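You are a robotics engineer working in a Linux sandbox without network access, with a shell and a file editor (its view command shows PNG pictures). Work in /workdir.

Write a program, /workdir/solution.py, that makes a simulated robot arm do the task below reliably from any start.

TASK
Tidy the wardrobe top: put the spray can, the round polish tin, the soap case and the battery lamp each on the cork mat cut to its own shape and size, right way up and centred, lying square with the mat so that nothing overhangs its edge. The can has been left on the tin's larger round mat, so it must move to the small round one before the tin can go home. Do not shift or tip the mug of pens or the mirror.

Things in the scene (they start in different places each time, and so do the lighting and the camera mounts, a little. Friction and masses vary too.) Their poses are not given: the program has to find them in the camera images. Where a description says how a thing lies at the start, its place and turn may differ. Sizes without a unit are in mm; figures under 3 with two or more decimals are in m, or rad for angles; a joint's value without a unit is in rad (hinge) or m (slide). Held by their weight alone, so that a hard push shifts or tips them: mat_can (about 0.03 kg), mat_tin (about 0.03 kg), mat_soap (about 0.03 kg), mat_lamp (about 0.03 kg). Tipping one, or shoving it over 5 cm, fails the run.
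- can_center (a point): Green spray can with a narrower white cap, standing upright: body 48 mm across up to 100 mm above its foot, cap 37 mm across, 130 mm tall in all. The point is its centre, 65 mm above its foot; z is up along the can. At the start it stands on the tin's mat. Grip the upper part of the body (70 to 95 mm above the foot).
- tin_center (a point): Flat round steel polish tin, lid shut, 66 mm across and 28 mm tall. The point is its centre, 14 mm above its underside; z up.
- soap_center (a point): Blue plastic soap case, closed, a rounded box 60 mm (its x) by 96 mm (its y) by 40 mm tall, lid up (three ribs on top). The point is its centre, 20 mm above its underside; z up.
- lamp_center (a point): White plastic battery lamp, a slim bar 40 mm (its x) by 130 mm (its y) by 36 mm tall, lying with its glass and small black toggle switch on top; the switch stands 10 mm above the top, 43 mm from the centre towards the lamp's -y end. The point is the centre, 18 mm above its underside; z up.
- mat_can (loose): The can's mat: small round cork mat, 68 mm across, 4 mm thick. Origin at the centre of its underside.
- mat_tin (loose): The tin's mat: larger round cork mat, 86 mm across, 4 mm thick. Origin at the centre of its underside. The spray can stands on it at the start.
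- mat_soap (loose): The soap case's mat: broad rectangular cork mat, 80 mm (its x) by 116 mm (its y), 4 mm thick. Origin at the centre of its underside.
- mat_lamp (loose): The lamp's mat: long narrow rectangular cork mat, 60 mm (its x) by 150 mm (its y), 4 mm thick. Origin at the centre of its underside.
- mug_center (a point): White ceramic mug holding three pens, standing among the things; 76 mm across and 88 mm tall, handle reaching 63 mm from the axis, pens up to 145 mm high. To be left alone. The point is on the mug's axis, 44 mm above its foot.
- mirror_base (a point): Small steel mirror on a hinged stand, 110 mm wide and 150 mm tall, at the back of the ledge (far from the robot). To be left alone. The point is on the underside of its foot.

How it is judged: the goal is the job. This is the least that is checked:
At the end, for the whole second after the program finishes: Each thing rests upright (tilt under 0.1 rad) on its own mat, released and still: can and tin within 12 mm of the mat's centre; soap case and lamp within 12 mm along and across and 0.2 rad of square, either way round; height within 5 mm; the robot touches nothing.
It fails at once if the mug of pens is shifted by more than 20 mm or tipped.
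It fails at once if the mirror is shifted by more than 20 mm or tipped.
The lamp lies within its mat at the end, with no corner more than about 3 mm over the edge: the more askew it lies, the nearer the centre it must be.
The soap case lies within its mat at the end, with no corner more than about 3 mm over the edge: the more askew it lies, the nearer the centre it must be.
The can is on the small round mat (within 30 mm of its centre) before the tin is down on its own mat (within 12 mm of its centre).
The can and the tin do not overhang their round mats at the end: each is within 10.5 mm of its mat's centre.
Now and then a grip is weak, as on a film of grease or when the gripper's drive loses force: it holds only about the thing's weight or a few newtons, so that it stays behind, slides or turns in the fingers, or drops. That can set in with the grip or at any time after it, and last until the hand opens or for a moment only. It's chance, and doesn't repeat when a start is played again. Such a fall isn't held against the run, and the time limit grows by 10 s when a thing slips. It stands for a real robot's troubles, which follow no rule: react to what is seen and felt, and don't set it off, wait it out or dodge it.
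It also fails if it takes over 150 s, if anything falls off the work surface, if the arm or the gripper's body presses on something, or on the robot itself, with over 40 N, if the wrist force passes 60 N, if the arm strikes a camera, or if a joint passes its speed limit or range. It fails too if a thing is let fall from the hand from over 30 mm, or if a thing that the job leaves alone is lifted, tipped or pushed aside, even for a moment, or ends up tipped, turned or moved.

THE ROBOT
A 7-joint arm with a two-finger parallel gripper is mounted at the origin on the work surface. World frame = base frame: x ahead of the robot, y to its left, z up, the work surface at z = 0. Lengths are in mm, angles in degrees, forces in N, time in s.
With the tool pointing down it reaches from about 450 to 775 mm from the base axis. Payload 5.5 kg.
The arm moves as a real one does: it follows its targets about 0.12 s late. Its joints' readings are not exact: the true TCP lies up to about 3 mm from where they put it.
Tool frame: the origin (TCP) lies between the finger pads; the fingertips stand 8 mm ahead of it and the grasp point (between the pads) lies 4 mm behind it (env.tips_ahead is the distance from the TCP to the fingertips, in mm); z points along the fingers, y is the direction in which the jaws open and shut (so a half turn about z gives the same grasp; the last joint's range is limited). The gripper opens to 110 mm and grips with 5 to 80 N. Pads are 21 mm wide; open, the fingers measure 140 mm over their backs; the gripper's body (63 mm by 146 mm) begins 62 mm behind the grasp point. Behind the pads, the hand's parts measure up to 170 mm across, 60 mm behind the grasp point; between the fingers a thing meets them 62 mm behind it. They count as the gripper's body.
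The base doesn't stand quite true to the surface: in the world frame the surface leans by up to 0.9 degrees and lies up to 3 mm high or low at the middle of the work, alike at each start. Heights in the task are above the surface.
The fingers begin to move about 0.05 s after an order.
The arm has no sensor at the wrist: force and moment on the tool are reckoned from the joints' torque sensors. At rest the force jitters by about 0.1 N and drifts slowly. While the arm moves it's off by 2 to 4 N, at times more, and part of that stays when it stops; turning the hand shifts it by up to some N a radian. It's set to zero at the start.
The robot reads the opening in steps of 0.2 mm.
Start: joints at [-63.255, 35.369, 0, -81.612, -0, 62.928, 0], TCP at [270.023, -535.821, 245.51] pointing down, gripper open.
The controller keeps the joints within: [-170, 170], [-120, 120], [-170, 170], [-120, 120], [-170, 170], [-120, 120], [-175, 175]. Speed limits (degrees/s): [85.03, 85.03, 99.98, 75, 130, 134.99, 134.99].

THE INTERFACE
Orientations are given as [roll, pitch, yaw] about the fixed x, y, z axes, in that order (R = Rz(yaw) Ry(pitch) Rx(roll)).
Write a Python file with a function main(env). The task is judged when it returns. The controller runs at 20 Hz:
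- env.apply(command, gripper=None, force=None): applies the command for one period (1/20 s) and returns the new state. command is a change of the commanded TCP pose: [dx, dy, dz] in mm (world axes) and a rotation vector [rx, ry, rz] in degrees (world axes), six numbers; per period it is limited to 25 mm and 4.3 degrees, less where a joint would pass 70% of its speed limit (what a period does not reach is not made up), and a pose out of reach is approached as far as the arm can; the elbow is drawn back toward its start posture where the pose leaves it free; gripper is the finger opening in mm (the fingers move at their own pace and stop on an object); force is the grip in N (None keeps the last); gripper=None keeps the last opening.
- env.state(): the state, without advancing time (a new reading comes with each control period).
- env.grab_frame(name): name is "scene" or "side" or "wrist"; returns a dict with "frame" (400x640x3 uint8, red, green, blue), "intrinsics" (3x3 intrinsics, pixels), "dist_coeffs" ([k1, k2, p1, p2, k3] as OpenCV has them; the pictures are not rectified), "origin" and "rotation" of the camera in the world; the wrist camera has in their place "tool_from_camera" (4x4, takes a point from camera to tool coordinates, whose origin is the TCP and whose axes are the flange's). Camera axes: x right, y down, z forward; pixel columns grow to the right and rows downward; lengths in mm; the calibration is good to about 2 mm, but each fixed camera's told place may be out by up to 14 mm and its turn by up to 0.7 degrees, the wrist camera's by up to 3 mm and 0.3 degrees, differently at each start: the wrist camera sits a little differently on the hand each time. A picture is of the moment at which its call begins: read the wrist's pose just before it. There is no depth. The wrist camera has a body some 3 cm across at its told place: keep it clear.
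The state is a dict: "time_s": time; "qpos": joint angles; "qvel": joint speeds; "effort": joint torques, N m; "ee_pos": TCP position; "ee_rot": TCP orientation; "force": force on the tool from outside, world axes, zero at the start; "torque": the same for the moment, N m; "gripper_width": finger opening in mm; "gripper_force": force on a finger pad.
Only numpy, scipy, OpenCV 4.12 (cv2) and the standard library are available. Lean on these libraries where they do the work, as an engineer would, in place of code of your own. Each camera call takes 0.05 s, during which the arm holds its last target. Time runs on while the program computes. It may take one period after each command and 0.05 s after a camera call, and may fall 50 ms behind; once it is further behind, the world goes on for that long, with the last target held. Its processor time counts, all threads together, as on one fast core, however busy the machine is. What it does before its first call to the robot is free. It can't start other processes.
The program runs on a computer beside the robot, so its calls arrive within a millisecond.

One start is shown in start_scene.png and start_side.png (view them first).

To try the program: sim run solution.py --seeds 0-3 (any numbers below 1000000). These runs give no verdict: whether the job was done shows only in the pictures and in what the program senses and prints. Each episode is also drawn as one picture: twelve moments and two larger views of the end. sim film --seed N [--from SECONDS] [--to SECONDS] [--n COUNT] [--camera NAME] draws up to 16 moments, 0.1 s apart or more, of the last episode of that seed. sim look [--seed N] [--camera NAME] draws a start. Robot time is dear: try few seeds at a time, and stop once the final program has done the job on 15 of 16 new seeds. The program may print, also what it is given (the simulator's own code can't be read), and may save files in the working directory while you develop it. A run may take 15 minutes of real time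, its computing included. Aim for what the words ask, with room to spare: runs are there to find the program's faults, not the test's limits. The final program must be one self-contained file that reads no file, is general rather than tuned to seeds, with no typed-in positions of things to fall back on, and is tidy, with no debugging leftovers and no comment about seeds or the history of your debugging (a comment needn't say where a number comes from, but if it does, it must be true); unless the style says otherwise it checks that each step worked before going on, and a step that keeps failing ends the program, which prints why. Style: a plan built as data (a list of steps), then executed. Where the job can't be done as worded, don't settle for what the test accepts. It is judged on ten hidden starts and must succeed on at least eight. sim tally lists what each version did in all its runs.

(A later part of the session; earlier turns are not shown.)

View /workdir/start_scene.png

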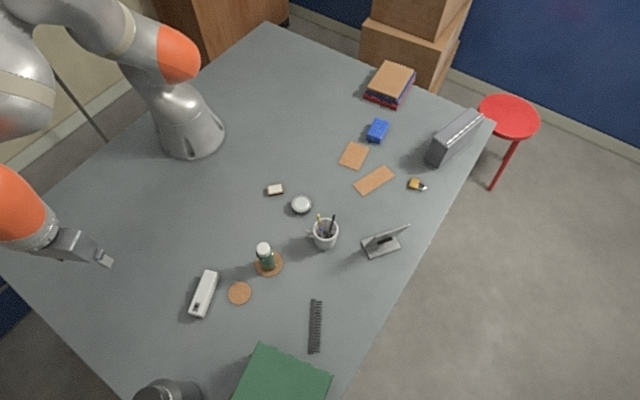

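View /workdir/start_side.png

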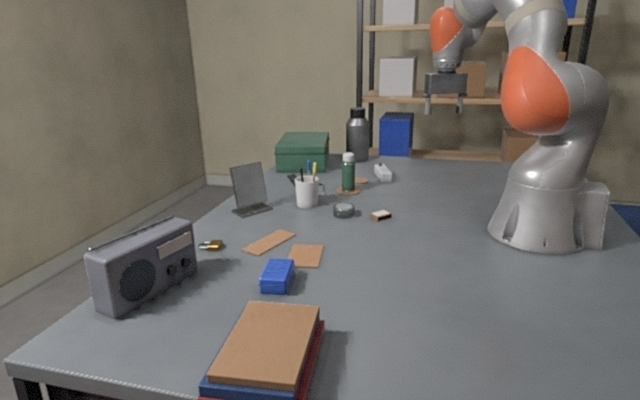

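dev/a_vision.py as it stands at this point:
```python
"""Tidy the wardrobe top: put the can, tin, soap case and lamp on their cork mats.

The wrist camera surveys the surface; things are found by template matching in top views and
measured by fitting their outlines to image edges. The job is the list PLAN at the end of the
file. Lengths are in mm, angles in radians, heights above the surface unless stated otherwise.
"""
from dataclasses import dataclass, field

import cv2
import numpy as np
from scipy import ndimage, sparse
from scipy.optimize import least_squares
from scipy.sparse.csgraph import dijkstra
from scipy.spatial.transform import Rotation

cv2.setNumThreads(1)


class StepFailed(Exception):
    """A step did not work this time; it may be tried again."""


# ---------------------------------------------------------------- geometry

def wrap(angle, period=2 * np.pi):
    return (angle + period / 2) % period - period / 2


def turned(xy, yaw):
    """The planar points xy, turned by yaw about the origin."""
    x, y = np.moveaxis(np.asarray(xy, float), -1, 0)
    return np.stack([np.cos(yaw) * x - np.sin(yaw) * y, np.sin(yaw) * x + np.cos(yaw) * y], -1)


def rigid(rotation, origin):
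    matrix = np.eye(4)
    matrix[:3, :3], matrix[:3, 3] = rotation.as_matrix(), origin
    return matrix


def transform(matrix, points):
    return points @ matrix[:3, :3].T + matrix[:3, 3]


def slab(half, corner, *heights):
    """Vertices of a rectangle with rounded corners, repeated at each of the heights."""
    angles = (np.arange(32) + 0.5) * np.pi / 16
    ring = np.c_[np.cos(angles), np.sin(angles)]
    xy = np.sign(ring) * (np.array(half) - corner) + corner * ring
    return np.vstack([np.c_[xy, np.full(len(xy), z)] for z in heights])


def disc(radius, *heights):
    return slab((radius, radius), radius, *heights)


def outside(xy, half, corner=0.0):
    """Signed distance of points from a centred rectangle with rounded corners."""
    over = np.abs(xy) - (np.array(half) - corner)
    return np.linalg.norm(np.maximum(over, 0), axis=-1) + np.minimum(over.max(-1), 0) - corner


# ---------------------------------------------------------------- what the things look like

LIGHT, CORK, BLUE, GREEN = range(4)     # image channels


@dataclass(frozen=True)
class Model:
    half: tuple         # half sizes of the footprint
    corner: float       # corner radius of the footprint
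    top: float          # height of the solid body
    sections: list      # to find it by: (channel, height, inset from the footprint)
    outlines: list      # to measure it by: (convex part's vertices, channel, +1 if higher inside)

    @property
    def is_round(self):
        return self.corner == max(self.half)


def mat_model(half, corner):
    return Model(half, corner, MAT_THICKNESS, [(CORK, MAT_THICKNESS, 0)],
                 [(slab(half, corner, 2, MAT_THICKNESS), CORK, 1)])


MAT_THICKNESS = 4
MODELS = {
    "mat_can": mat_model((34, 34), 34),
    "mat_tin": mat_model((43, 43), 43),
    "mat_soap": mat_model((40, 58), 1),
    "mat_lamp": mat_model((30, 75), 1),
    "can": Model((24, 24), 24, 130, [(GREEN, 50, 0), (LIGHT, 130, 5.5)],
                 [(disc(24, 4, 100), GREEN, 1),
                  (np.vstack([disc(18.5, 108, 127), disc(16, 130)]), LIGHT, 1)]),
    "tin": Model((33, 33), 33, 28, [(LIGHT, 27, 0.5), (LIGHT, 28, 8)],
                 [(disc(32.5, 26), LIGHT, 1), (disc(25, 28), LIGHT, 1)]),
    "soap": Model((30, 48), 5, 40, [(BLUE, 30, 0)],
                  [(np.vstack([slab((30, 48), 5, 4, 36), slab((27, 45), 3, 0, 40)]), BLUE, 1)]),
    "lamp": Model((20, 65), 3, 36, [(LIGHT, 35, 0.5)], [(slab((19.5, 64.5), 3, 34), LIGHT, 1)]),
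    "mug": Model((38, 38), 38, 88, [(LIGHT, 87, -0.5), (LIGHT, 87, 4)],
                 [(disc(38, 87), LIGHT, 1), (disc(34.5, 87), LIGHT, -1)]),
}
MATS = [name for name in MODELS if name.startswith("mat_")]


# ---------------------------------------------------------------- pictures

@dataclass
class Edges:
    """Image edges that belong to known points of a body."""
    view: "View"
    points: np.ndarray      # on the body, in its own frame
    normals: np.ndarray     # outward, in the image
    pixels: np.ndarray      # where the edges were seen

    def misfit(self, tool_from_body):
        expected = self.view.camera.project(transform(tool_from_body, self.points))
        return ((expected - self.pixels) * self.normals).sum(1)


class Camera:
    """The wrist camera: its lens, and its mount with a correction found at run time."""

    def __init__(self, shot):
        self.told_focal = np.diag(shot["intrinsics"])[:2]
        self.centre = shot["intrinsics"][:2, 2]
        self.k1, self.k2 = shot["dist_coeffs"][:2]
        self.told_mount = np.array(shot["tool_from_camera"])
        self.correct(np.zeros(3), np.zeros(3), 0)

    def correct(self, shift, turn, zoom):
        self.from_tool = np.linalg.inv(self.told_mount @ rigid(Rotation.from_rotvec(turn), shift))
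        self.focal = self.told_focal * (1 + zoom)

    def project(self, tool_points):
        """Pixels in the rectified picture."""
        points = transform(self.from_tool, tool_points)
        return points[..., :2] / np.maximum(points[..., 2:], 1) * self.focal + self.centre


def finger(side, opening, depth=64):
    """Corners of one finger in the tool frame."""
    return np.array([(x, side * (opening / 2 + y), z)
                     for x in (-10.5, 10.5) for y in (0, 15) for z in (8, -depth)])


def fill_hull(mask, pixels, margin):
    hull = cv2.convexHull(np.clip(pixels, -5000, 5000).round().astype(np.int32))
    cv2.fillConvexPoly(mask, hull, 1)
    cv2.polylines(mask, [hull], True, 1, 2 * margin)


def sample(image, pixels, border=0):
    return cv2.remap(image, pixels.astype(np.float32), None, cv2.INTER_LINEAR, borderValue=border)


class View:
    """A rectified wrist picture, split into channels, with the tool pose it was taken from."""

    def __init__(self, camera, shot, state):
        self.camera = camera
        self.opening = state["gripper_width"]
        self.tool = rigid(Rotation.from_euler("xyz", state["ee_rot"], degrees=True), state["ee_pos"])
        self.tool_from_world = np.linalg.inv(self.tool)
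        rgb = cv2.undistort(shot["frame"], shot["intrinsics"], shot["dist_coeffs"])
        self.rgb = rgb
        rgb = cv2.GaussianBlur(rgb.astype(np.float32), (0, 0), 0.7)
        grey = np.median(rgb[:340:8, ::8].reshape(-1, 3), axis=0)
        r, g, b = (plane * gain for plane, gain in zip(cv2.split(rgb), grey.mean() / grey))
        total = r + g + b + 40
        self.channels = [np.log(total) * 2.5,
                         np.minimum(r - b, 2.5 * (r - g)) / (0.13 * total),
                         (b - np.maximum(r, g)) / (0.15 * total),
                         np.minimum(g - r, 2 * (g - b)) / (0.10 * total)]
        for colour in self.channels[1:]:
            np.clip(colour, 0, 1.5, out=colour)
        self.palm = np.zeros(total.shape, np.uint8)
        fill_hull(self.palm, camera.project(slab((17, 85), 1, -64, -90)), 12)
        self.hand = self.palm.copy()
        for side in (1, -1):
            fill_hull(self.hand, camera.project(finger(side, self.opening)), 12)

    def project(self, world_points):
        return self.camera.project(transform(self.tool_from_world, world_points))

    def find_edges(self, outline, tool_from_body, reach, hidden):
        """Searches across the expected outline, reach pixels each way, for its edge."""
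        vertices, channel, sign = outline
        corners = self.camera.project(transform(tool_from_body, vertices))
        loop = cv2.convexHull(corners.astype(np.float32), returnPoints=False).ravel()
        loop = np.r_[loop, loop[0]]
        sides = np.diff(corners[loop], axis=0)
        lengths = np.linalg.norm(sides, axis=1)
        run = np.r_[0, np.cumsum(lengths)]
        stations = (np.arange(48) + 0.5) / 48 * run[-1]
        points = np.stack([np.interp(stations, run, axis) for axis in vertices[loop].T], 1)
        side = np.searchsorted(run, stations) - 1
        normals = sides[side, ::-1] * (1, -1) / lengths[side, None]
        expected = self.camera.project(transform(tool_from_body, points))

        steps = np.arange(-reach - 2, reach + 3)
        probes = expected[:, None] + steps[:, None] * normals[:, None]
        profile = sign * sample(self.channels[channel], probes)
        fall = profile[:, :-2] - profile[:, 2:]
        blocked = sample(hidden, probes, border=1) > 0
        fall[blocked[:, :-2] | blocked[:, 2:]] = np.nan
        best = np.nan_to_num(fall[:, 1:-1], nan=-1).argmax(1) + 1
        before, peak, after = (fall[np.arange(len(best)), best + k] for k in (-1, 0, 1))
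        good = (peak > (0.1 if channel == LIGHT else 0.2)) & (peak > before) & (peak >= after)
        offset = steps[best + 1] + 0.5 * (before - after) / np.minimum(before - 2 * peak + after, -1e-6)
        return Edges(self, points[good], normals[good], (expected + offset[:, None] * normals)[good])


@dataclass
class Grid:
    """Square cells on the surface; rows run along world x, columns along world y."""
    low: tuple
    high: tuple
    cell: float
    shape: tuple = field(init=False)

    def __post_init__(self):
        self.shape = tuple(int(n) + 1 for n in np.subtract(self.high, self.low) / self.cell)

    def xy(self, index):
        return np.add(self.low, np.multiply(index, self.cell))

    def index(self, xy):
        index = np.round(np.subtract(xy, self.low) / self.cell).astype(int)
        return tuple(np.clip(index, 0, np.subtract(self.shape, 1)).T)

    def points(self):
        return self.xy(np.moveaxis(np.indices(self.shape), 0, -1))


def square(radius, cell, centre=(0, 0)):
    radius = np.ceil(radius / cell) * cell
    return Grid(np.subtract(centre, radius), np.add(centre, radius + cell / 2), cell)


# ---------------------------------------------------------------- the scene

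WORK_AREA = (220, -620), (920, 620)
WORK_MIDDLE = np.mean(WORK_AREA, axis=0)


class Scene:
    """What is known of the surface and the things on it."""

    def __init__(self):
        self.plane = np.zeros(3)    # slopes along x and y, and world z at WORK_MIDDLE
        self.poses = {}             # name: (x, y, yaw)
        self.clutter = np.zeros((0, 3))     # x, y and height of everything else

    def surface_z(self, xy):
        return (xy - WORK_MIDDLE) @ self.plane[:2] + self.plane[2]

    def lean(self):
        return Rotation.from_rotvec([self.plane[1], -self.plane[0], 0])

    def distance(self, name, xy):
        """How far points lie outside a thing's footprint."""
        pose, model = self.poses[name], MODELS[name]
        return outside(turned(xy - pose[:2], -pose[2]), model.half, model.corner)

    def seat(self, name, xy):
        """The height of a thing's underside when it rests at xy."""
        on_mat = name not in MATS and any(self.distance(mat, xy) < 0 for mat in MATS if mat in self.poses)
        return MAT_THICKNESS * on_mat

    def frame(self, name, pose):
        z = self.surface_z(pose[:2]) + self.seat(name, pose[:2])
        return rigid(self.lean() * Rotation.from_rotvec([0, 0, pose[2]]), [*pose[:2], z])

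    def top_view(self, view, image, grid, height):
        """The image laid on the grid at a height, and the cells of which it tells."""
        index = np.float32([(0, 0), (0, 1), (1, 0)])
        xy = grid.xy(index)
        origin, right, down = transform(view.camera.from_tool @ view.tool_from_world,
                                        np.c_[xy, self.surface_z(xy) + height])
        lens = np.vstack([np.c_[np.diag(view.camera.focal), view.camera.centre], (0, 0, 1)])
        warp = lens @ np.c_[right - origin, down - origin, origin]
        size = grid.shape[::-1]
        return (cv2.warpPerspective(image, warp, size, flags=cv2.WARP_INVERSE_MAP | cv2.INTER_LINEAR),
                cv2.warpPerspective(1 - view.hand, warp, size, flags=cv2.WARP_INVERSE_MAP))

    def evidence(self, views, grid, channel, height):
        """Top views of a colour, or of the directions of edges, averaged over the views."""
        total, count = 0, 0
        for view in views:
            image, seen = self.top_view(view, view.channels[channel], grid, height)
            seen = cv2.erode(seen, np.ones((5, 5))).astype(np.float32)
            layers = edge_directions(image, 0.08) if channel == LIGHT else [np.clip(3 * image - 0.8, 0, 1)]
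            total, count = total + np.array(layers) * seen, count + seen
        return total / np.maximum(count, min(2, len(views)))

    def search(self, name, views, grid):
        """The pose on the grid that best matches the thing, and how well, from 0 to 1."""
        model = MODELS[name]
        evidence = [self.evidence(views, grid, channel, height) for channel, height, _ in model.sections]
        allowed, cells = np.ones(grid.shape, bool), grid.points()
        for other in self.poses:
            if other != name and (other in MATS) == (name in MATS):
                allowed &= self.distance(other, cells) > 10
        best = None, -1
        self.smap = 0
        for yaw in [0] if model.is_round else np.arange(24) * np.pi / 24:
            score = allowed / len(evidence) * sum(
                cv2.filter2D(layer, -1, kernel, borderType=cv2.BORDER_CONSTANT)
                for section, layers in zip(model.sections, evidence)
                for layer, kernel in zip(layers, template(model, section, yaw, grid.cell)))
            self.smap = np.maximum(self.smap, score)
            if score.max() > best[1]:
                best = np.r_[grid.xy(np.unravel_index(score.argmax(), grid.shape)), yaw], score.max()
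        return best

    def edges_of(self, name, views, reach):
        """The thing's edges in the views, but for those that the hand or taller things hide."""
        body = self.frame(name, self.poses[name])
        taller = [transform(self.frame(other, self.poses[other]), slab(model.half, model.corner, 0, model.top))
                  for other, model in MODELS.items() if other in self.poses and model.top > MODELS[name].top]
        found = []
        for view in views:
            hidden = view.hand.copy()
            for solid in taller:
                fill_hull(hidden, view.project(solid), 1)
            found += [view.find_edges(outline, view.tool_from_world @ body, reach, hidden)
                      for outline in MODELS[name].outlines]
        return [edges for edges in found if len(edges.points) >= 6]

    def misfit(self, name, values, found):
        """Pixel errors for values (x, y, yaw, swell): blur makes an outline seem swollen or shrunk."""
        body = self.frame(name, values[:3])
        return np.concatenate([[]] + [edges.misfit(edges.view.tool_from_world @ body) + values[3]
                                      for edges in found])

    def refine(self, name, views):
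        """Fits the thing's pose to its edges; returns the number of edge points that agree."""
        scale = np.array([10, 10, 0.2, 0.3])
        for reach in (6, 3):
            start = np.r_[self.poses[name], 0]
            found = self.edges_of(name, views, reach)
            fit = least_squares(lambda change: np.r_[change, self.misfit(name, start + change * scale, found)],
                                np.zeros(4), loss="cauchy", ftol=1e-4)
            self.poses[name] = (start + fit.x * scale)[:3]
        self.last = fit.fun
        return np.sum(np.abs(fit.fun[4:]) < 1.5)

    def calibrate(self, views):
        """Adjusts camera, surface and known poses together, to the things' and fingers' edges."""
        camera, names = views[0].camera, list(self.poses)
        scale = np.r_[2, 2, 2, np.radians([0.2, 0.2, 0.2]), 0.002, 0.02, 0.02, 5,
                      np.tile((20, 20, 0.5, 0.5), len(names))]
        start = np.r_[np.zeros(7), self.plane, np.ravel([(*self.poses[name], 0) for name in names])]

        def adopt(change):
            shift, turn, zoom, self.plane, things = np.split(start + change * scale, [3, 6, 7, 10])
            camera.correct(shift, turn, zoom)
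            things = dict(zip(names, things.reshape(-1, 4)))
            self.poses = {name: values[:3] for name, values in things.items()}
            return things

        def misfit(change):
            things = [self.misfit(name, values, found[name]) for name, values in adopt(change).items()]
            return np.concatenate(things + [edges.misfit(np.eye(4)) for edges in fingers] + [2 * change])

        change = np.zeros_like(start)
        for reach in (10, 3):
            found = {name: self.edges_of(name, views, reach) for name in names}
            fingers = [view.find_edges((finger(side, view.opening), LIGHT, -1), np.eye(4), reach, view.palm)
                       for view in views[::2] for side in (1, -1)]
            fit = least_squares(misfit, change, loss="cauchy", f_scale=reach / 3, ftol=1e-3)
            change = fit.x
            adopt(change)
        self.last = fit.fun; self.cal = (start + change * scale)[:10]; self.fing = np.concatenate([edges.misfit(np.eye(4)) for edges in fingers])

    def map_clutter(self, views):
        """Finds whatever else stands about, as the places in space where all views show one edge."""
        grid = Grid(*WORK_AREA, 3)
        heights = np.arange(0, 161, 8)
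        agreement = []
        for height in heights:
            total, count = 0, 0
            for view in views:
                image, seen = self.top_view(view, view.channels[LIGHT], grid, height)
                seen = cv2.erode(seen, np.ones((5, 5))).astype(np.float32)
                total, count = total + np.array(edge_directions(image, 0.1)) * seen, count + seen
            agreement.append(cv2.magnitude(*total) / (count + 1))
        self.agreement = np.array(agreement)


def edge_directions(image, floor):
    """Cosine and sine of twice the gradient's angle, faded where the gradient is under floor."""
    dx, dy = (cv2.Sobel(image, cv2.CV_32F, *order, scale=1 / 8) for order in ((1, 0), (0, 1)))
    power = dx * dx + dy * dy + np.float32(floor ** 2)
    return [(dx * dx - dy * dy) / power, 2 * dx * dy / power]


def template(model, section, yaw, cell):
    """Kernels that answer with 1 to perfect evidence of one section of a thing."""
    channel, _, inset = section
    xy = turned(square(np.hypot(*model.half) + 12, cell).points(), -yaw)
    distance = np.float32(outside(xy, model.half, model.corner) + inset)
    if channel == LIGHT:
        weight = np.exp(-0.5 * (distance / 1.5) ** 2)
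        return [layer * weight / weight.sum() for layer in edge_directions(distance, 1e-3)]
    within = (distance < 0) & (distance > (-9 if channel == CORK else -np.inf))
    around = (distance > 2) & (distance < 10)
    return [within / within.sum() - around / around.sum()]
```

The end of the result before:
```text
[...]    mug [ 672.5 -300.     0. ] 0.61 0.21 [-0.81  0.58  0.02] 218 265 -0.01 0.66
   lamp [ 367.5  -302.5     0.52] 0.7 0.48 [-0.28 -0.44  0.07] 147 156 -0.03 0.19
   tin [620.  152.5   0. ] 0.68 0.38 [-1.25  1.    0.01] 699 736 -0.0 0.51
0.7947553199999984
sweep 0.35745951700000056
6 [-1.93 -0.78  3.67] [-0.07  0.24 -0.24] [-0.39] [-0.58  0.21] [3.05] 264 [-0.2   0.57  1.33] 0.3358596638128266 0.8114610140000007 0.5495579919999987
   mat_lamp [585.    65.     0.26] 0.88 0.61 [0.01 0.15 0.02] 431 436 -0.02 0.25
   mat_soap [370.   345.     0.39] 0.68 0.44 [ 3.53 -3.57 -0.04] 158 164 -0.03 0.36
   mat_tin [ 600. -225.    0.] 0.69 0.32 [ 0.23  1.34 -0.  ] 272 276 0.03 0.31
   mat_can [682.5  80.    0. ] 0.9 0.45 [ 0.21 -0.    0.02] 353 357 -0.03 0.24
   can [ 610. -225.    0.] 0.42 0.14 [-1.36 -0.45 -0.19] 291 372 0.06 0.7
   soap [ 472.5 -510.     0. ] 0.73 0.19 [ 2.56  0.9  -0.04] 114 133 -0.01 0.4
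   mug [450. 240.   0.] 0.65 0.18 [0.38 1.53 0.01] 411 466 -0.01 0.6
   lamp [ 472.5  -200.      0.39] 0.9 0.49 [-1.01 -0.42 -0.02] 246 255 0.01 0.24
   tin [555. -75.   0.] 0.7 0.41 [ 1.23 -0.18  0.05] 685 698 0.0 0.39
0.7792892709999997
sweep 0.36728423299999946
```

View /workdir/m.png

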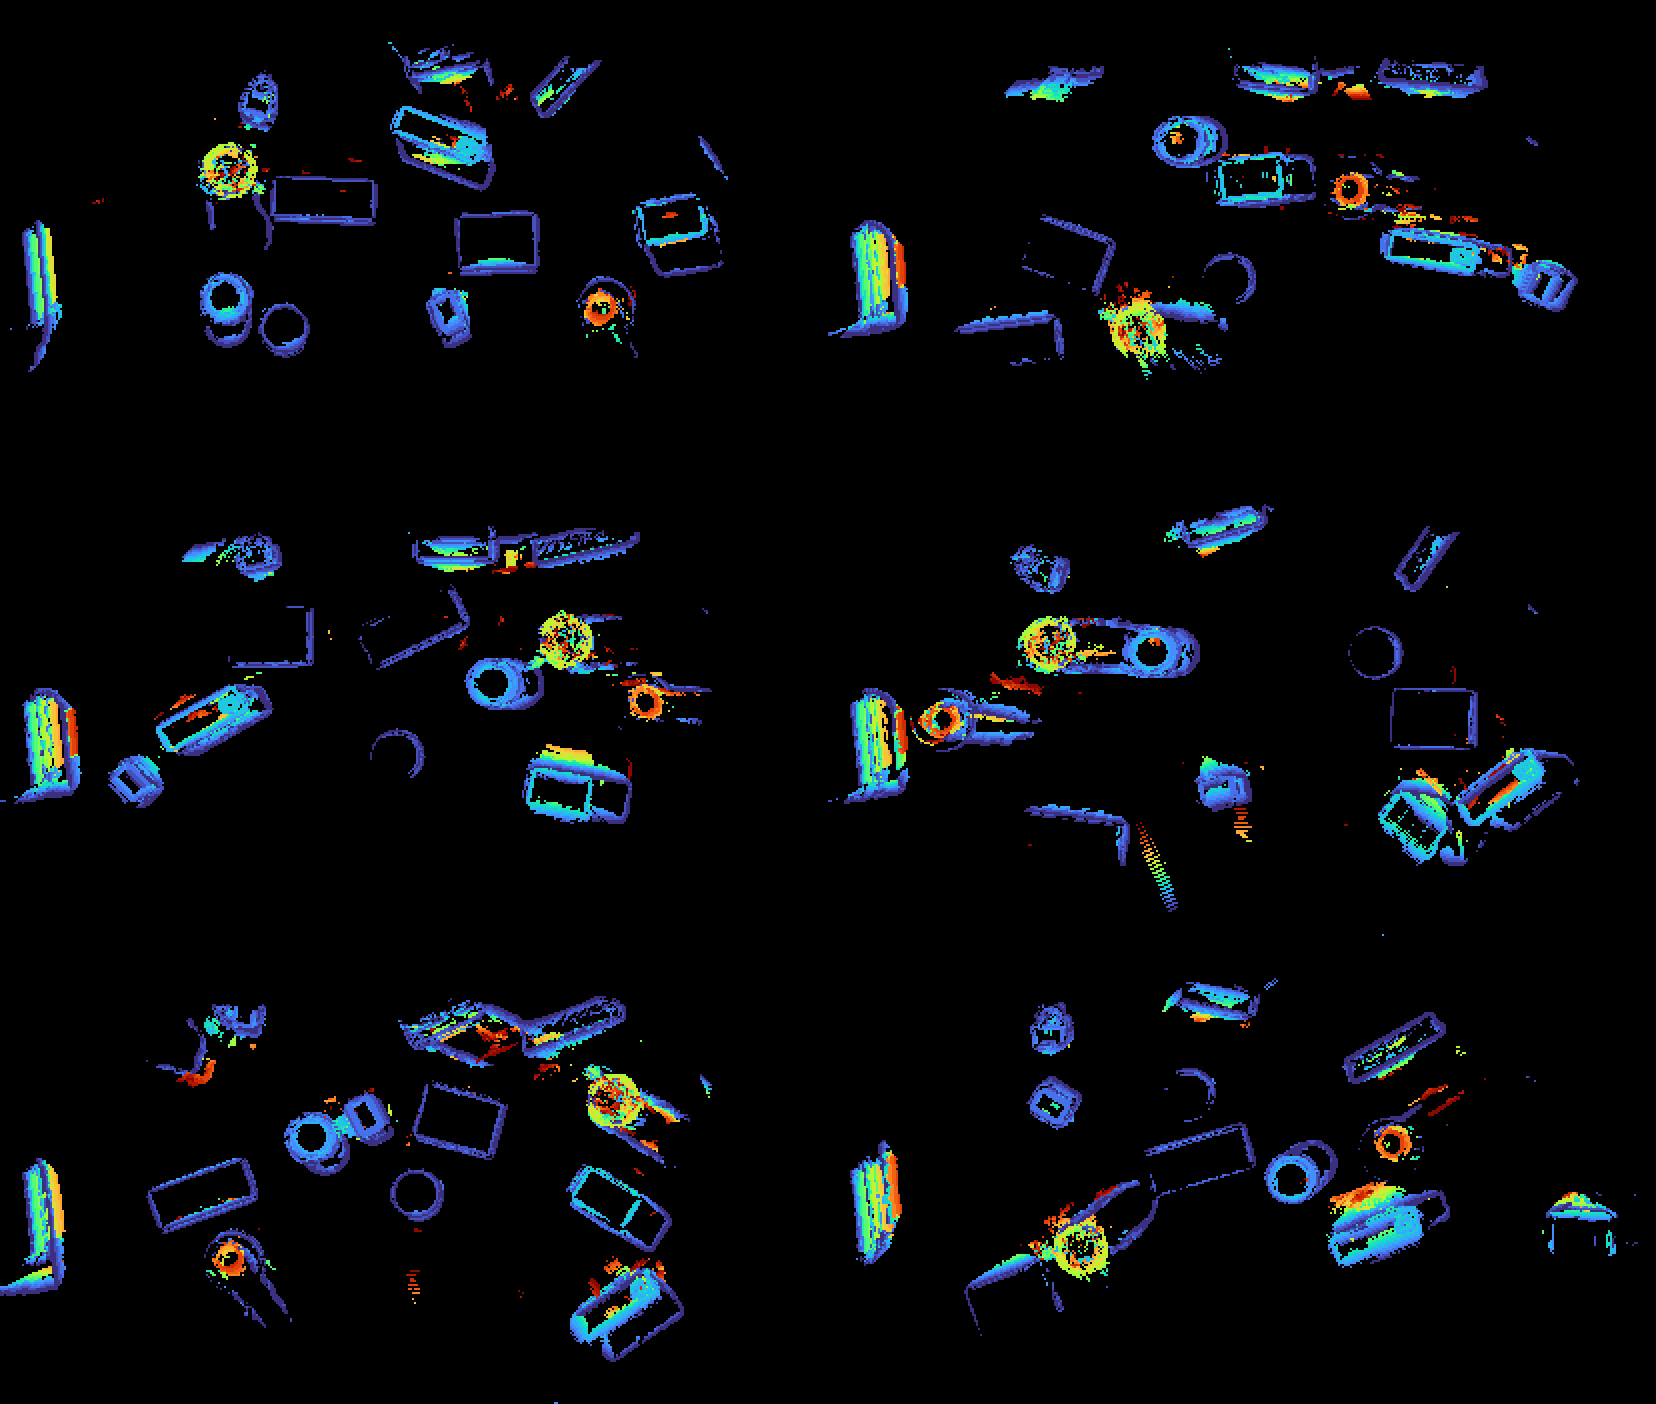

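```bash
cd /workdir; cat > dev/ed.py <<'E'
class Ed:
    def __init__(s,p): s.p=p; s.t=open(p).read()
    def rep(s,a,b):
        assert s.t.count(a)==1,(s.t.count(a),a); s.t=s.t.replace(a,b)
    def between(s,a,b,new):
        i=s.t.index(a); j=s.t.index(b,i) if b else len(s.t); s.t=s.t[:i]+new+s.t[j:]
    def save(s,p=None): open(p or s.p,'w').write(s.t)
E
cat > dev/b_act.py <<'E'


# ---------------------------------------------------------------- planning grips and routes

@dataclass(frozen=True)
class Job:
    thing: str
    mat: str
    grip_height: float      # of the TCP above the thing's underside
    speed: float            # while carrying, mm/s

    @property
    def width(self):
        return 2 * MODELS[self.thing].half[0]


@dataclass
class Grip:
    pick_yaw: float
    place_yaw: float
    opening: float
    clearance: float
    cost: float


REACH = 440, 760
TWIST_LIMIT = np.radians(155)   # of the hand, from tool x pointing at the base
AMPLE_CLEARANCE = 25
ROUTE_MARGIN = 16
CARRY_HEIGHT = 20               # of a carried thing's underside, where nothing is in the way
TRAVEL_HEIGHT = 200             # of the TCP; the fingers clear everything


def facing_base(xy):
    return np.pi + np.arctan2(xy[..., 1], xy[..., 0])


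def hand_parts(opening):
    """The hand seen from above at yaw 0: (centre, half sizes, underside's height above the TCP)."""
    return [((0, 0), (10.5, opening / 2 + 15), -8),         # fingers
            ((0, 0), (31.5, max(73, opening / 2 + 30)), 64),    # body
            ((-60, -10), (38, 20), 110),                    # camera and bracket
            ((0, 0), (60, 60), 135)]                        # wrist


def hand_clearance(obstacles, xy, height, yaw, opening):
    """Least distance from the hand to the obstacles when it comes straight down to a pose."""
    obstacles = obstacles[np.linalg.norm(obstacles[:, :2] - xy, axis=1) < 140]
    local = turned(obstacles[:, :2] - xy, -yaw)
    return min(np.maximum(outside(local - centre, half), height + bottom - obstacles[:, 2])
               .min(initial=AMPLE_CLEARANCE) for centre, half, bottom in hand_parts(opening))


def choose_grip(scene, job, present_yaw):
    """The hand's yaws and opening for a job: as much room as is useful, then little turning."""
    obstacles = scene.obstacles(job.thing)
    source, goal = scene.poses[job.thing], scene.poses[job.mat]

    def options(pose, opening):
        yaws = (present_yaw + np.radians(np.arange(-360, 361, 10)) if MODELS[job.thing].is_round
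                else pose[2] + np.pi * (np.arange(-3, 4) + 0.5))
        twists = np.abs(yaws - facing_base(pose))
        yaws, twists = yaws[twists < TWIST_LIMIT], twists[twists < TWIST_LIMIT]
        height = scene.seat(job.thing, pose[:2]) + job.grip_height
        room = np.array([hand_clearance(obstacles, pose[:2], height, yaw, opening) for yaw in yaws])
        return yaws, room, ((AMPLE_CLEARANCE - room) / 5) ** 2 + 0.1 * twists

    grips = []
    for slack, penalty in ((26, 0), (14, 4)):
        opening = job.width + slack
        picks, pick_room, pick_cost = options(source, opening)
        places, place_room, place_cost = options(goal, opening)
        cost = (penalty + (pick_cost + 0.6 * np.abs(picks - present_yaw))[:, None]
                + place_cost + np.abs(picks[:, None] - places))
        i, j = np.unravel_index(cost.argmin(), cost.shape)
        grips.append(Grip(picks[i], places[j], opening, min(pick_room[i], place_room[j]), cost[i, j]))
    return min(grips, key=lambda grip: grip.cost)


def order_cost(scene, jobs, hand):
    """How cramped and how roundabout the work is when the jobs are done in this order."""
    scene = copy.deepcopy(scene)
    xy, yaw, cost = hand[:2], hand[3], 0
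    for job in jobs:
        grip = choose_grip(scene, job, yaw)
        cost += grip.cost + np.linalg.norm(scene.poses[job.thing][:2] - xy) / 500
        scene.poses[job.thing] = scene.poses[job.mat]
        xy, yaw = scene.poses[job.mat][:2], grip.place_yaw
    return cost


def cheapest_path(cost, start, end):
    """Indices of the cheapest chain of neighbouring cells through a 3-D array of costs."""
    cost = np.pad(cost, 1, constant_values=np.inf)
    flat = cost.ravel()
    cells = np.flatnonzero(np.isfinite(flat))
    moves = np.array([move for move in itertools.product((-1, 0, 1), repeat=3) if move > (0, 0, 0)])
    others = cells[:, None] + moves @ (cost[0].size, cost.shape[2], 1)
    weights = (flat[cells, None] + flat[others]) * np.linalg.norm(moves, axis=1)
    usable = np.isfinite(weights)
    graph = sparse.csr_matrix((weights[usable], (cells[np.nonzero(usable)[0]], others[usable])), (flat.size,) * 2)
    first, last = (np.ravel_multi_index(np.add(index, 1), cost.shape) for index in (start, end))
    _, onward = dijkstra(graph, directed=False, indices=last, return_predecessors=True)
    path = [first]
    while path[-1] != last:
        if onward[path[-1]] < 0:
            raise StepFailed("there is no route within the arm's reach")
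        path.append(onward[path[-1]])
    return np.transpose(np.unravel_index(path, cost.shape)) - 1.0


def plan_route(scene, job, start, end):
    """Hand poses from above start to above end: low over bare surface, over things only if need be."""
    grid = Grid(*WORK_AREA, 8)
    model, cells = MODELS[job.thing], grid.points()
    obstacles = scene.obstacles(job.thing)
    tops = np.full(grid.shape, -1000, np.float32)
    np.maximum.at(tops, grid.index(obstacles[:, :2]), obstacles[:, 2])
    mats = np.float32(np.any([scene.distance(mat, cells) < 0 for mat in MATS if mat != job.mat], axis=0))
    yaws = np.linspace(start[3], end[3], 2 + int(abs(end[3] - start[3]) / 0.2))
    nearby = square(130, grid.cell).points()

    def highest_under(image, yaw, centre, half, corner=0):
        covered = outside(turned(nearby, -yaw) - centre, half, corner) < ROUTE_MARGIN
        return cv2.dilate(image, covered.astype(np.uint8))

    heights, costs = [], []
    lowest = CARRY_HEIGHT + job.grip_height
    for yaw in yaws:
        load = yaw, (0, 0), model.half[::-1], model.corner
        below = highest_under(tops, *load)
        needed = [highest_under(tops, yaw, centre, half) - bottom for centre, half, bottom in hand_parts(job.width)]
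        height = np.maximum(np.max(needed + [below + job.grip_height], axis=0) + ROUTE_MARGIN, lowest)
        heights.append(height)
        cost = 1 + (height - lowest) / 8 + np.where(below > 0, 6 + below / 8, 0) + 1.5 * highest_under(mats, *load)
        costs.append(cost + cv2.blur(cost, (5, 5)))
    radius = np.linalg.norm(cells, axis=-1)
    ends = np.linalg.norm([start[:2], end[:2]], axis=1)
    reachable = (radius > min(REACH[0], ends.min() - 10)) & (radius < max(REACH[1], ends.max() + 10))
    path = cheapest_path(np.where(reachable, costs, np.inf),
                         (0, *grid.index(start[:2])), (len(yaws) - 1, *grid.index(end[:2])))
    path = ndimage.gaussian_filter1d(np.pad(path, ((4, 4), (0, 0)), "edge"), 1.5, axis=0, mode="nearest")

    route = np.zeros((len(path), 5))
    route[:, :2] = grid.xy(path[:, 1:])
    route[:, 3] = np.interp(path[:, 0], np.arange(len(yaws)), yaws)
    route[0], route[-1] = start, end
    needed = np.array(heights)[tuple(path.round().astype(int).T)]
    run = np.r_[0, np.cumsum(np.linalg.norm(np.diff(path, axis=0), axis=1))] * grid.cell
    route[:, 2] = (needed - np.maximum(np.abs(run[:, None] - run) - 25, 0)).max(1)     # ramps up and down
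    return route


# ---------------------------------------------------------------- the arm

PERIOD = 0.05
FULLY_OPEN = 110
GRIP_FORCE = 40
CONTACT_FORCE = 4
CRASH_FORCE = 18


def hand_pose(xy, height, yaw, tilt=0.0):
    """A TCP pose with the fingers down; tilt swings them about the jaws' axis, camera first."""
    return np.array([xy[0], xy[1], height, yaw, tilt], float)


def at_height(pose, height):
    return hand_pose(pose, height, *pose[3:])


def timed(poses, speed):
    """One pose per period along the poses, eased in and out, within the joints' speeds."""
    knots = np.arange(len(poses))
    poses = make_interp_spline(knots, poses, k=1)(np.linspace(0, knots[-1], 10 * knots[-1] + 1))
    radius, azimuth = np.linalg.norm(poses[:, :2], axis=1), facing_base(poses)
    span = np.hypot(radius - 275 * np.sin(poses[:, 4]), poses[:, 2] + 275 - 360)    # shoulder to wrist
    elbow = 2 * np.arccos(np.minimum(span / 820, 0.99))
    angles = np.degrees([azimuth, elbow, poses[:, 3], poses[:, 3] - azimuth, poses[:, 4]]).T
    durations = np.maximum(np.linalg.norm(np.diff(poses[:, :3], axis=0), axis=1) / speed,
                           (np.abs(np.diff(angles, axis=0)) / (45, 44, 78, 78, 40)).max(1))
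    times = np.r_[0, np.cumsum(durations + 1e-6)]
    steady = make_interp_spline(times, poses, k=1)(np.linspace(0, times[-1], int(times[-1] / PERIOD) + 2))
    return ndimage.uniform_filter1d(np.pad(steady, ((1, 2), (0, 0)), "edge"), 5, axis=0, mode="nearest")


class Arm:
    """Moves the hand through poses given relative to the surface."""

    def __init__(self, env, scene):
        self.env, self.scene = env, scene
        self.camera = Camera(env.grab_frame("wrist"))
        self.state = env.state()
        self.take_reading_as_target()
        yaw = facing_base(self.position)
        self.pose = hand_pose(self.position, self.position[2], yaw + wrap(np.radians(self.state["ee_rot"][2]) - yaw))

    def take_reading_as_target(self):
        self.position = np.array(self.state["ee_pos"])
        self.rotation = Rotation.from_euler("xyz", self.state["ee_rot"], degrees=True)

    def command(self, pose, **gripper):
        position = np.r_[pose[:2], self.scene.surface_z(pose[:2]) + pose[2]]
        rotation = self.scene.lean() * Rotation.from_euler("xyz", [np.pi, pose[4], pose[3]])
        change = np.r_[position - self.position, (rotation * self.rotation.inv()).as_rotvec(degrees=True)]
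        self.state = self.env.apply(change, **gripper)
        self.pose, self.position, self.rotation = pose, position, rotation

    def settle(self):
        for _ in range(20):
            before = self.state
            self.command(self.pose)
            if (np.abs(self.state["ee_pos"] - before["ee_pos"]).max() < 0.12
                    and np.abs(wrap(self.state["ee_rot"] - before["ee_rot"], 360)).max() < 0.05):
                return

    def follow(self, poses, speed, watch=None):
        """Moves through the poses. Stops early, returning why, if watch() returns a reason."""
        for pose in timed(np.vstack([self.pose, poses]), speed):
            self.command(pose)
            reason = watch and watch()
            if reason:
                return reason
        for _ in range(4):      # the controller drops any part of a step that it has to limit
            self.settle()
            if np.linalg.norm(self.state["ee_pos"] - self.position) < 0.8:
                return None
            self.take_reading_as_target()
        raise StepFailed("the arm does not reach its target")

    def move_vertically(self, height, speed=250, watch=None):
        if abs(height - self.pose[2]) > 0.5:
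            return self.follow([at_height(self.pose, height)], speed, watch)
        return None

    def travel(self, pose):
        """Goes to a pose on an arc about the base."""
        poses = np.linspace(self.pose, pose, 12)
        radius = np.linspace(*np.linalg.norm(poses[[0, -1], :2], axis=1), 12)
        azimuth = np.linspace(*facing_base(poses[[0, -1]]), 12)
        poses[:, :2] = -radius[:, None] * np.c_[np.cos(azimuth), np.sin(azimuth)]
        self.follow(poses, 420)

    def height(self):
        return self.state["ee_pos"][2] - self.scene.surface_z(self.state["ee_pos"][:2])

    def lower(self, height, speed, force):
        """Goes down to the height unless something pushes back first; returns whether it did."""
        readings = [self.state["force"][2]]

        def resisted():
            readings.append(self.state["force"][2])
            return readings[-1] - np.median(readings[-20:-1]) > force

        touched = self.move_vertically(height, speed, resisted)
        if touched:
            self.command(at_height(self.pose, self.height() + speed * PERIOD))
            self.settle()
        return bool(touched)

    def order_fingers(self, opening):
        self.command(self.pose, gripper=opening, force=GRIP_FORCE)

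    def move_fingers(self, opening):
        """Orders an opening and returns the one at which the fingers come to rest."""
        self.order_fingers(opening)
        widths = [self.state["gripper_width"]]
        while abs(widths[-1] - opening) > 1.5 and len(widths) < 60:
            self.command(self.pose)
            widths.append(self.state["gripper_width"])
            if len(widths) > 5 and np.ptp(widths[-4:]) < 0.3:
                break
        return widths[-1]

    def look(self):
        state = self.env.state()
        return View(self.camera, self.env.grab_frame("wrist"), state)


class SlipWatch:
    """Tells when a held thing has left the fingers or moved in them, by feel and by sight."""

    def __init__(self, arm, name, tool_from_thing):
        self.arm, self.model, self.tool_from_thing = arm, MODELS[name], tool_from_thing
        self.width = arm.state["gripper_width"]
        self.shift, self.edge_count = self.measure()
        self.periods = 0

    def measure(self):
        """The thing's slide along tool x and z and its turn about the jaws' axis (degrees)."""
        view = self.arm.look()
        found = [view.find_edges(outline, self.tool_from_thing, 12, view.hand) for outline in self.model.outlines]

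        def misfit(shift):
            moved = rigid(Rotation.from_euler("y", shift[2], degrees=True), (shift[0], 0, shift[1]))
            return np.concatenate([0.5 * shift] + [edges.misfit(moved @ self.tool_from_thing) for edges in found])

        fit = least_squares(misfit, np.zeros(3), loss="cauchy", f_scale=2, ftol=1e-3)
        return fit.x, np.sum(np.abs(fit.fun[3:]) < 2)

    def is_gone(self):
        return self.arm.state["gripper_width"] < 15

    def has_moved(self):
        shift, edge_count = self.measure()
        return np.any(np.abs(shift - self.shift) > (4, 4, 6)) or edge_count < 0.35 * self.edge_count

    def __call__(self):
        self.periods += 1
        if abs(self.arm.state["gripper_width"] - self.width) > 3:
            return "it slipped out of the grip"
        if self.periods % 4 == 0 and self.has_moved() and self.has_moved():     # two pictures must agree
            return "it slid or turned in the fingers"
        return None


# ---------------------------------------------------------------- the steps

SURVEY_STOPS = ([(690, azimuth, 330, 15) for azimuth in (-40, -20, 0, 20, 40)]      # radius, degrees,
                + [(525, azimuth, 310, 0) for azimuth in (44, 22, 0, -22, -44)])    # height, tilt in degrees
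LEAST_MATCH = {"can": 0.28, "mug": 0.33, "mirror": 0.3}     # DEFAULT_MATCH for the others
DEFAULT_MATCH = 0.42
LEAST_EDGE_POINTS = 24
LEAST_BORDER = 5.5      # of cork showing all round a placed thing; 10 if it is dead centre


class Tidier:
    """The steps of the job. Each checks its outcome and raises StepFailed if it did not work."""

    def __init__(self, env):
        self.scene = Scene()
        self.arm = Arm(env, self.scene)
        self.grip = self.slip_watch = None
        self.astray = set()     # things that may not be where they were last seen

    def sweep(self):
        views = []
        for radius, azimuth, height, tilt in SURVEY_STOPS:
            xy = turned((radius, 0), np.radians(azimuth))
            self.arm.travel(hand_pose(xy, height, facing_base(xy), np.radians(tilt)))
            views.append(self.arm.look())
        return views

    def find(self, name, views, grid, on_mats):
        pose, match = self.scene.search(name, views, grid, on_mats)
        if match < LEAST_MATCH.get(name, DEFAULT_MATCH):
            raise StepFailed(f"the {name} is not to be seen the right way up (best match {match:.2f})")
        self.scene.poses[name] = pose

    def survey(self):
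        """Finds everything. Coloured things come first, as they need no exact calibration."""
        scene, views, grid = self.scene, self.sweep(), Grid(*WORK_AREA, 2.5)
        scene.poses = {}
        for name in ("mat_soap", "mat_lamp", "mat_tin", "mat_can", "soap"):
            self.find(name, views, grid, on_mats=False)
        scene.calibrate(views)
        self.find("can", views, square(45, 2, scene.poses["mat_tin"][:2]), on_mats=True)
        for name in ("mug", "lamp", "tin", "mirror"):
            self.find(name, views, grid, on_mats=False)
        for name in scene.poses:
            if scene.refine(name, views) < LEAST_EDGE_POINTS:
                raise StepFailed(f"the outline of the {name} is unclear")
        scene.map_clutter(views)

    def find_again(self, name):
        """Searches near where a thing was last held, then everywhere."""
        scene, arm = self.scene, self.arm
        xy = scene.poses[name][:2]
        views = []
        for offset in ((0, -60), (45, 0), (0, 60)):
            arm.travel(hand_pose(within_reach(xy + turned(offset, arm.pose[3])), 270, arm.pose[3]))
            views.append(arm.look())
        try:
            self.find(name, views, square(130, 2, xy), on_mats=True)
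        except StepFailed:
            views = self.sweep()
            self.find(name, views, Grid(*WORK_AREA, 2.5), on_mats=True)
        for other in [name] + [mat for mat in MATS if scene.distance(mat, scene.poses[name][:2]) < 100]:
            scene.refine(other, views)
        self.astray.discard(name)

    def locate(self, job):
        """Goes above the thing, turned as for gripping it, and measures it from there."""
        scene, arm = self.scene, self.arm
        if job.thing in self.astray:
            self.find_again(job.thing)
        yaw = choose_grip(scene, job, arm.pose[3]).pick_yaw
        arm.travel(hand_pose(within_reach(scene.poses[job.thing][:2]), TRAVEL_HEIGHT, yaw))
        self.astray.add(job.thing)
        if scene.refine(job.thing, [arm.look()]) < LEAST_EDGE_POINTS:
            raise StepFailed("it is not where it was last seen")
        self.grip = choose_grip(scene, job, yaw)
        if self.grip.clearance < 0:
            raise StepFailed("there is no room for the hand")

    def grasp(self, job):
        scene, arm = self.scene, self.arm
        xy = scene.poses[job.thing][:2]
        seat = scene.seat(job.thing, xy)
        arm.order_fingers(self.grip.opening)
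        arm.follow([hand_pose(xy, TRAVEL_HEIGHT - 25, self.grip.pick_yaw)], 250)
        arm.move_fingers(self.grip.opening)
        if (arm.lower(seat + MODELS[job.thing].top + 18, 220, CRASH_FORCE)
                or arm.lower(seat + job.grip_height, 70, CRASH_FORCE / 2)):
            raise StepFailed("the hand met something on its way down")
        width = arm.move_fingers(0)
        if abs(width - job.width) > 4:
            raise StepFailed(f"the fingers closed to {width:.0f} mm, not {job.width} mm")
        view = arm.look()
        scene.refine(job.thing, [view])
        held_at = view.tool_from_world @ scene.frame(job.thing, scene.poses[job.thing])
        self.slip_watch = SlipWatch(arm, job.thing, held_at)

    def carry(self, job):
        """Lifts the thing and takes it to just above its mat."""
        scene, arm, watch = self.scene, self.arm, self.slip_watch
        goal = hand_pose(scene.poses[job.mat], MAT_THICKNESS + job.grip_height + 9, self.grip.place_yaw)
        route = plan_route(scene, job, arm.pose, goal)
        trouble = (arm.move_vertically(route[0, 2], 100, watch) or arm.follow(route, job.speed, watch)
                   or arm.move_vertically(goal[2], 80, watch))
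        if trouble:
            self.put_down_nearby(job, route)
            raise StepFailed(trouble)

    def put_down_nearby(self, job, route):
        """After a slip: stops, and sets down what is still held where the route is next low."""
        arm = self.arm
        arm.follow([hand_pose(arm.state["ee_pos"], max(arm.height(), arm.pose[2]), arm.pose[3])], 400)
        self.scene.poses[job.thing] = np.r_[arm.pose[:2], arm.pose[3] + np.pi / 2]
        if self.slip_watch.is_gone():
            return
        low = job.grip_height + CARRY_HEIGHT
        here = np.linalg.norm((route - arm.pose) * (1, 1, 0, 50, 0), axis=1).argmin()
        stops = np.r_[0, np.flatnonzero(route[:, 2] < low + 10), len(route) - 1]
        there = stops[np.abs(stops - here).argmin()]
        if np.linalg.norm(route[there, :2] - route[here, :2]) > 3:
            way = route[np.linspace(here, there, abs(there - here) + 1).round().astype(int)]
            arm.follow(way + (0, 0, 15, 0, 0), job.speed, self.slip_watch.is_gone)
            self.scene.poses[job.thing][:2] = arm.pose[:2]
        if not self.slip_watch.is_gone():
            if not arm.lower(min(arm.pose[2], low + 15), 50, CRASH_FORCE / 2):
                arm.lower(job.grip_height + MAT_THICKNESS - 2, 15, CONTACT_FORCE)

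    def set_down(self, job):
        """Lowers the thing until the mat bears it, and lets go."""
        self.scene.poses[job.thing] = self.scene.poses[job.mat].copy()
        if not self.arm.lower(MAT_THICKNESS + job.grip_height - 5, 12, CONTACT_FORCE):
            print(f"{job.thing}: no contact felt at the mat's height; the inspection will tell")
        self.withdraw()

    def inspect(self, job):
        """Measures the thing and its mat in the same pictures."""
        scene, arm, model = self.scene, self.arm, MODELS[job.thing]
        views = [arm.look()]
        arm.travel(hand_pose(within_reach(arm.pose[:2] + turned((55, 0), arm.pose[3])), 235, arm.pose[3]))
        views.append(arm.look())
        self.find(job.thing, views, square(100, 2, scene.poses[job.mat][:2]), on_mats=True)
        for name in (job.thing, job.mat):
            if scene.refine(name, views) < LEAST_EDGE_POINTS and name == job.thing:
                raise StepFailed(f"the outline of the {name} is unclear")
        pose = scene.poses[job.thing]
        rim = pose[:2] + turned(slab(model.half, model.corner, 0)[:, :2], pose[2])
        border = -scene.distance(job.mat, rim).max()
        offset = np.linalg.norm(pose[:2] - scene.poses[job.mat][:2])
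        finding = f"{offset:.1f} mm from the mat's centre, narrowest border {border:.1f} mm"
        self.astray.discard(job.thing)
        if border < LEAST_BORDER:
            raise StepFailed(finding)
        print(f"{job.thing} placed at {arm.state['time_s']:.0f} s: {finding}")

    def withdraw(self):
        """Lets go, opening no wider than there is room for, and rises clear."""
        arm = self.arm
        if arm.pose[2] < TRAVEL_HEIGHT - 1:
            arm.move_fingers(self.grip.opening)
            arm.move_vertically(TRAVEL_HEIGHT)
        arm.move_fingers(FULLY_OPEN)


def within_reach(xy):
    """The nearest place over which the raised hand can stand."""
    radius = np.linalg.norm(xy)
    return xy * np.clip(radius, *REACH) / radius


# ---------------------------------------------------------------- the plan

CAN = Job("can", "mat_can", grip_height=78, speed=170)
TIN = Job("tin", "mat_tin", grip_height=15, speed=230)
SOAP = Job("soap", "mat_soap", grip_height=19, speed=230)
LAMP = Job("lamp", "mat_lamp", grip_height=18, speed=230)
ATTEMPTS = 5


@dataclass(frozen=True)
class Step:
    action: Callable
    job: Job = None

    def __str__(self):
        return self.action.__name__ + (f" {self.job.thing}" if self.job else "")


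def build_plan(scene, hand):
    """The steps of all four jobs, in the easiest order that has the can before the tin."""
    orders = [jobs for jobs in itertools.permutations((CAN, TIN, SOAP, LAMP)) if jobs.index(CAN) < jobs.index(TIN)]
    jobs = min(orders, key=lambda jobs: order_cost(scene, jobs, hand))
    actions = Tidier.locate, Tidier.grasp, Tidier.carry, Tidier.set_down, Tidier.inspect
    return [Step(action, job) for job in jobs for action in actions]


def execute(tidier, plan):
    """Runs the steps in turn; a failed step restarts its job. Returns whether all got done."""
    failures = Counter()
    index = 0
    while index < len(plan):
        step = plan[index]
        try:
            step.action(tidier, *([step.job] if step.job else []))
            index += 1
        except StepFailed as reason:
            print(f"{step} failed at {tidier.arm.state['time_s']:.0f} s: {reason}")
            tidier.withdraw()
            failures[step.job] += 1
            if failures[step.job] == ATTEMPTS:
                print(f"Giving up at '{step}' after {ATTEMPTS} attempts: {reason}")
                return False
            index = [other.job for other in plan].index(step.job)
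    return True


def main(env):
    tidier = Tidier(env)
    if execute(tidier, [Step(Tidier.survey)]) and execute(tidier, build_plan(tidier.scene, tidier.arm.pose)):
        print("All four things are on their mats.")
E
python3 - <<'E'
import sys; sys.path.insert(0,'dev')
from ed import Ed
e=Ed('dev/a_vision.py')
e.rep("from dataclasses import dataclass, field\n","import copy\nimport itertools\nfrom collections import Counter\nfrom dataclasses import dataclass, field\nfrom typing import Callable\n")
e.rep("from scipy.optimize","from scipy.interpolate import make_interp_spline\nfrom scipy.optimize")
e.rep('''LIGHT, -1)]),
}''','''LIGHT, -1)]),
    "mirror": Model((35, 55), 2, 10, [(LIGHT, 9, 0)], [(slab((35, 55), 2, 9), LIGHT, 1)]),     # its foot
}''')
e.rep("0.002, 0.02","0.005, 0.02")
e.rep("def search(self, name, views, grid):","def search(self, name, views, grid, on_mats):")
e.rep("(other in MATS) == (name in MATS)","not (on_mats and other in MATS)")
e.between("    def edges_of(","    def misfit(self, name",'''    def covered(self, view, names, margin):
        """Mask of the pixels taken up by the hand and the named things."""
        mask = view.hand.copy()
        for name in names:
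            model = MODELS[name]
            solid = transform(self.frame(name, self.poses[name]), slab(model.half, model.corner, 0, model.top))
            fill_hull(mask, view.project(solid), margin)
        return mask

    def edges_of(self, name, views, reach):
        """The thing's edges in the views, but for those that the hand or taller things hide."""
        body = self.frame(name, self.poses[name])
        taller = [other for other in self.poses if MODELS[other].top > MODELS[name].top
                  and self.distance(other, self.poses[name][:2]) < 200]
        found = []
        for view in views:
            hidden = self.covered(view, taller, 1)
            found += [view.find_edges(outline, view.tool_from_world @ body, reach, hidden)
                      for outline in MODELS[name].outlines]
        return [edges for edges in found if len(edges.points) >= 6]

''')
e.rep('''def top_view(self, view, image, grid, height):
        """The image laid on the grid at a height, and the cells of which it tells."""''','''def top_view(self, view, image, hidden, grid, height):
        """The image laid on the grid at a height, and the cells of which it tells."""''')
e.rep("1 - view.hand, warp","1 - hidden, warp")
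e.rep("self.top_view(view, view.channels[channel], grid, height)","self.top_view(view, view.channels[channel], view.hand, grid, height)")
e.between("    def map_clutter(","\n\ndef edge_directions",'''    def map_clutter(self, views):
        """Marks where most views show something coloured or bright that is none of the known things."""
        grid = Grid(*WORK_AREA, 4)
        votes, count = 0, 0
        for view in views:
            bright = cv2.morphologyEx(view.channels[LIGHT], cv2.MORPH_TOPHAT, np.ones((41, 41))) > 0.7
            odd = np.float32(bright | (np.maximum.reduce(view.channels[1:]) > 0.5))
            odd, seen = self.top_view(view, odd, self.covered(view, self.poses, 4), grid, CLUTTER_HEIGHT / 2)
            votes, count = votes + odd * seen, count + seen
        found = cv2.morphologyEx(np.uint8(votes > 0.6 * np.maximum(count, 2)), cv2.MORPH_CLOSE, np.ones((3, 3)))
        self.clutter = grid.points()[cv2.morphologyEx(found, cv2.MORPH_OPEN, np.ones((3, 3))) > 0]

    def obstacles(self, leave_out):
        """Rows of (x, y, height) that cover everything standing on the surface."""
        rows = [np.c_[self.clutter, np.full(len(self.clutter), CLUTTER_HEIGHT)]]
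        for name, bulk in BULKS.items():
            if name != leave_out:
                pose = self.poses[name]
                rows.append(np.c_[pose[:2] + turned(bulk[:, :2], pose[2]), bulk[:, 2] + MAT_THICKNESS])
        return np.vstack(rows)
''')
e.rep("self.clutter = np.zeros((0, 3))     # x, y and height of everything else","self.clutter = np.zeros((0, 2))     # places taken by other, small things")
e.rep('''MATS = [name for name in MODELS if name.startswith("mat_")]
''','''MATS = [name for name in MODELS if name.startswith("mat_")]

# The room each thing takes up. The mug's handle is taken to point every way.
BULKS = {
    "can": np.vstack([block((24, 24), 24, 108), block((18.5, 18.5), 18.5, 130)]),
    "tin": block((33, 33), 33, 28),
    "soap": block((30, 48), 5, 42),
    "lamp": block((20, 65), 3, 46),
    "mug": np.vstack([block((41, 41), 41, 145), block((63, 63), 63, 74)]),
    "mirror": np.vstack([block((35, 55), 2, 10), block((20, 55), 2, 150)]),
}
CLUTTER_HEIGHT = 22
''')
e.rep('''

# ---------------------------------------------------------------- what the things''','''

def block(half, corner, top):
    """Rows of (x, y, top), at most 5 mm apart, that fill a rounded rectangle right to its rim."""
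    xy = np.stack(np.meshgrid(*(np.linspace(-h, h, int(h / 2.5) + 2) for h in half)), -1).reshape(-1, 2)
    core = np.clip(xy, corner - np.array(half), np.array(half) - corner)
    xy = core + (xy - core) * corner / np.maximum(np.linalg.norm(xy - core, axis=1, keepdims=True), corner)
    return np.c_[xy, np.full(len(xy), top)]


# ---------------------------------------------------------------- what the things''')
import re
e.t='\n'.join(l for l in e.t.split('\n') if 'self.smap' not in l and 'self.last' not in l and 'self.rgb = ' not in l)
e.t+=open('dev/b_act.py').read()
e.save('solution.py')
E
cat > dev/tail.py <<'E'


# ======== development recorder
import pickle, traceback
np.set_printoptions(precision=2,suppress=True,linewidth=200)
_main=main; REC=dict(frames=[],states=[],ev=[]); ENV=[None]
def ev(*a): REC['ev'].append((round(ENV[0].state()['time_s'],2),len(REC['frames'])-1)+a)
def hook(o,n,f):
    g=o[n] if isinstance(o,dict) else getattr(o,n)
    def h(*a,**k):
        r=g(*a,**k); ev(n,*f(a,r)); return r
    h.__name__=n
    o.__setitem__(n,h) if isinstance(o,dict) else setattr(o,n,h)
hook(Scene,'search',lambda a,r:(a[1],r[0].copy(),round(float(r[1]),2)))
hook(Scene,'refine',lambda a,r:(a[1],a[0].poses[a[1]].copy(),int(r)))
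hook(SlipWatch,'measure',lambda a,r:(r[0],int(r[1])))
hook(Arm,'lower',lambda a,r:(a[1:],r,round(float(a[0].height()),1)))
hook(Arm,'move_fingers',lambda a,r:(a[1],r))
hook(Arm,'take_reading_as_target',lambda a,r:())
hook(Tidier,'survey',lambda a,r:(copy.deepcopy(a[0].scene.__dict__),copy.deepcopy(a[0].arm.camera.__dict__)))
hook(Tidier,'locate',lambda a,r:(a[1].thing,np.array(list(a[0].grip.__dict__.values()))))
hook(globals(),'plan_route',lambda a,r:(a[1].thing,r,a[0].obstacles(a[1].thing)))
hook(globals(),'build_plan',lambda a,r:())
class W:
    def __init__(s,e): s.e=e
    def state(s): return s.e.state()
    def apply(s,c,**k):
        r=s.e.apply(c,**k); REC['states'].append(r); return r
    def grab_frame(s,n):
        st=s.e.state(); f=s.e.grab_frame(n); REC['frames'].append((st,f)); return f
def main(env):
    ENV[0]=env
    key=int(abs(env.grab_frame('scene')['origin'].sum())*1000)%100000
    try: _main(W(env))
    except Exception: print(traceback.format_exc()[-700:])
    finally:
        print('KEY',key); pickle.dump(REC,open(f'data/k_{key}.pkl','wb'))
E
cat > dev/go.sh <<'E'
cd /workdir; cat solution.py dev/tail.py $2 > dev/run.py; sim run dev/run.py --seeds $1 | tee dev/out.txt
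awk '/^seed [0-9]+:/{s=$2+0} /KEY/{system("mv data/k_"$2".pkl data/r"s".pkl")}' dev/out.txt
E
cat > dev/show.py <<'E'
import sys,pickle,numpy as np
np.set_printoptions(precision=2,suppress=True,linewidth=200)
R=pickle.load(open(f'data/r{sys.argv[1]}.pkl','rb'))
t0,t1=(float(sys.argv[2]),float(sys.argv[3])) if len(sys.argv)>3 else (0,999)
for e in R['ev']:
    if not t0<=e[0]<=t1: continue
    if e[2]=='survey': print(*e[:3],e[3]['plane'])
    elif e[2]=='plan_route': print(*e[:4],len(e[4]),e[4][[0,-1],2],e[4][:,2].max())
    else: print(*e)
E
bash dev/go.sh 1; python3 dev/show.py 1
```

```text
seed 1: stopped at 68.21 s: the program stopped with an error, or used up its computing time (68.21 s, 2.86 s of it while the program computed)
  peaks (forces smoothed over 0.04 s; joint_speed as a share of its limit): {'wrist_N': 43.64, 'joint_speed': 0.56}
  printed:
    Traceback (most recent call last):
      File "/workdir/dev/run.py", line 1015, in main
        print('KEY',key); pickle.dump(REC,open(f'data/k_{key}.pkl','wb'))
                          ~~~~~~~~~~~^^^^^^^^^^^^^^^^^^^^^^^^^^^^^^^^^^^^
    OSError: [Errno 27] File too large
    soap placed at 26 s: 2.5 mm from the mat's centre, narrowest border 7.6 mm
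    lamp placed at 37 s: 1.1 mm from the mat's centre, narrowest border 9.0 mm
    can placed at 52 s: 2.9 mm from the mat's centre, narrowest border 7.1 mm
    tin placed at 68 s: 1.1 mm from the mat's centre, narrowest border 8.9 mm
    All four things are on their mats.
    KEY 99117
seed 1 drawn, picture: /workdir/pics/film_8_1.png
1 run
sh: -c: line 1: syntax error near unexpected token `('
sh: -c: line 1: `mv data/k_pickle.dump(REC,open(f'data/k_{key}.pkl','wb')).pkl data/r1.pkl'
Traceback (most recent call last):
  File "/workdir/dev/show.py", line 3, in <module>
    R=pickle.load(open(f'data/r{sys.argv[1]}.pkl','rb'))
_pickle.UnpicklingError: pickle data was truncated
```

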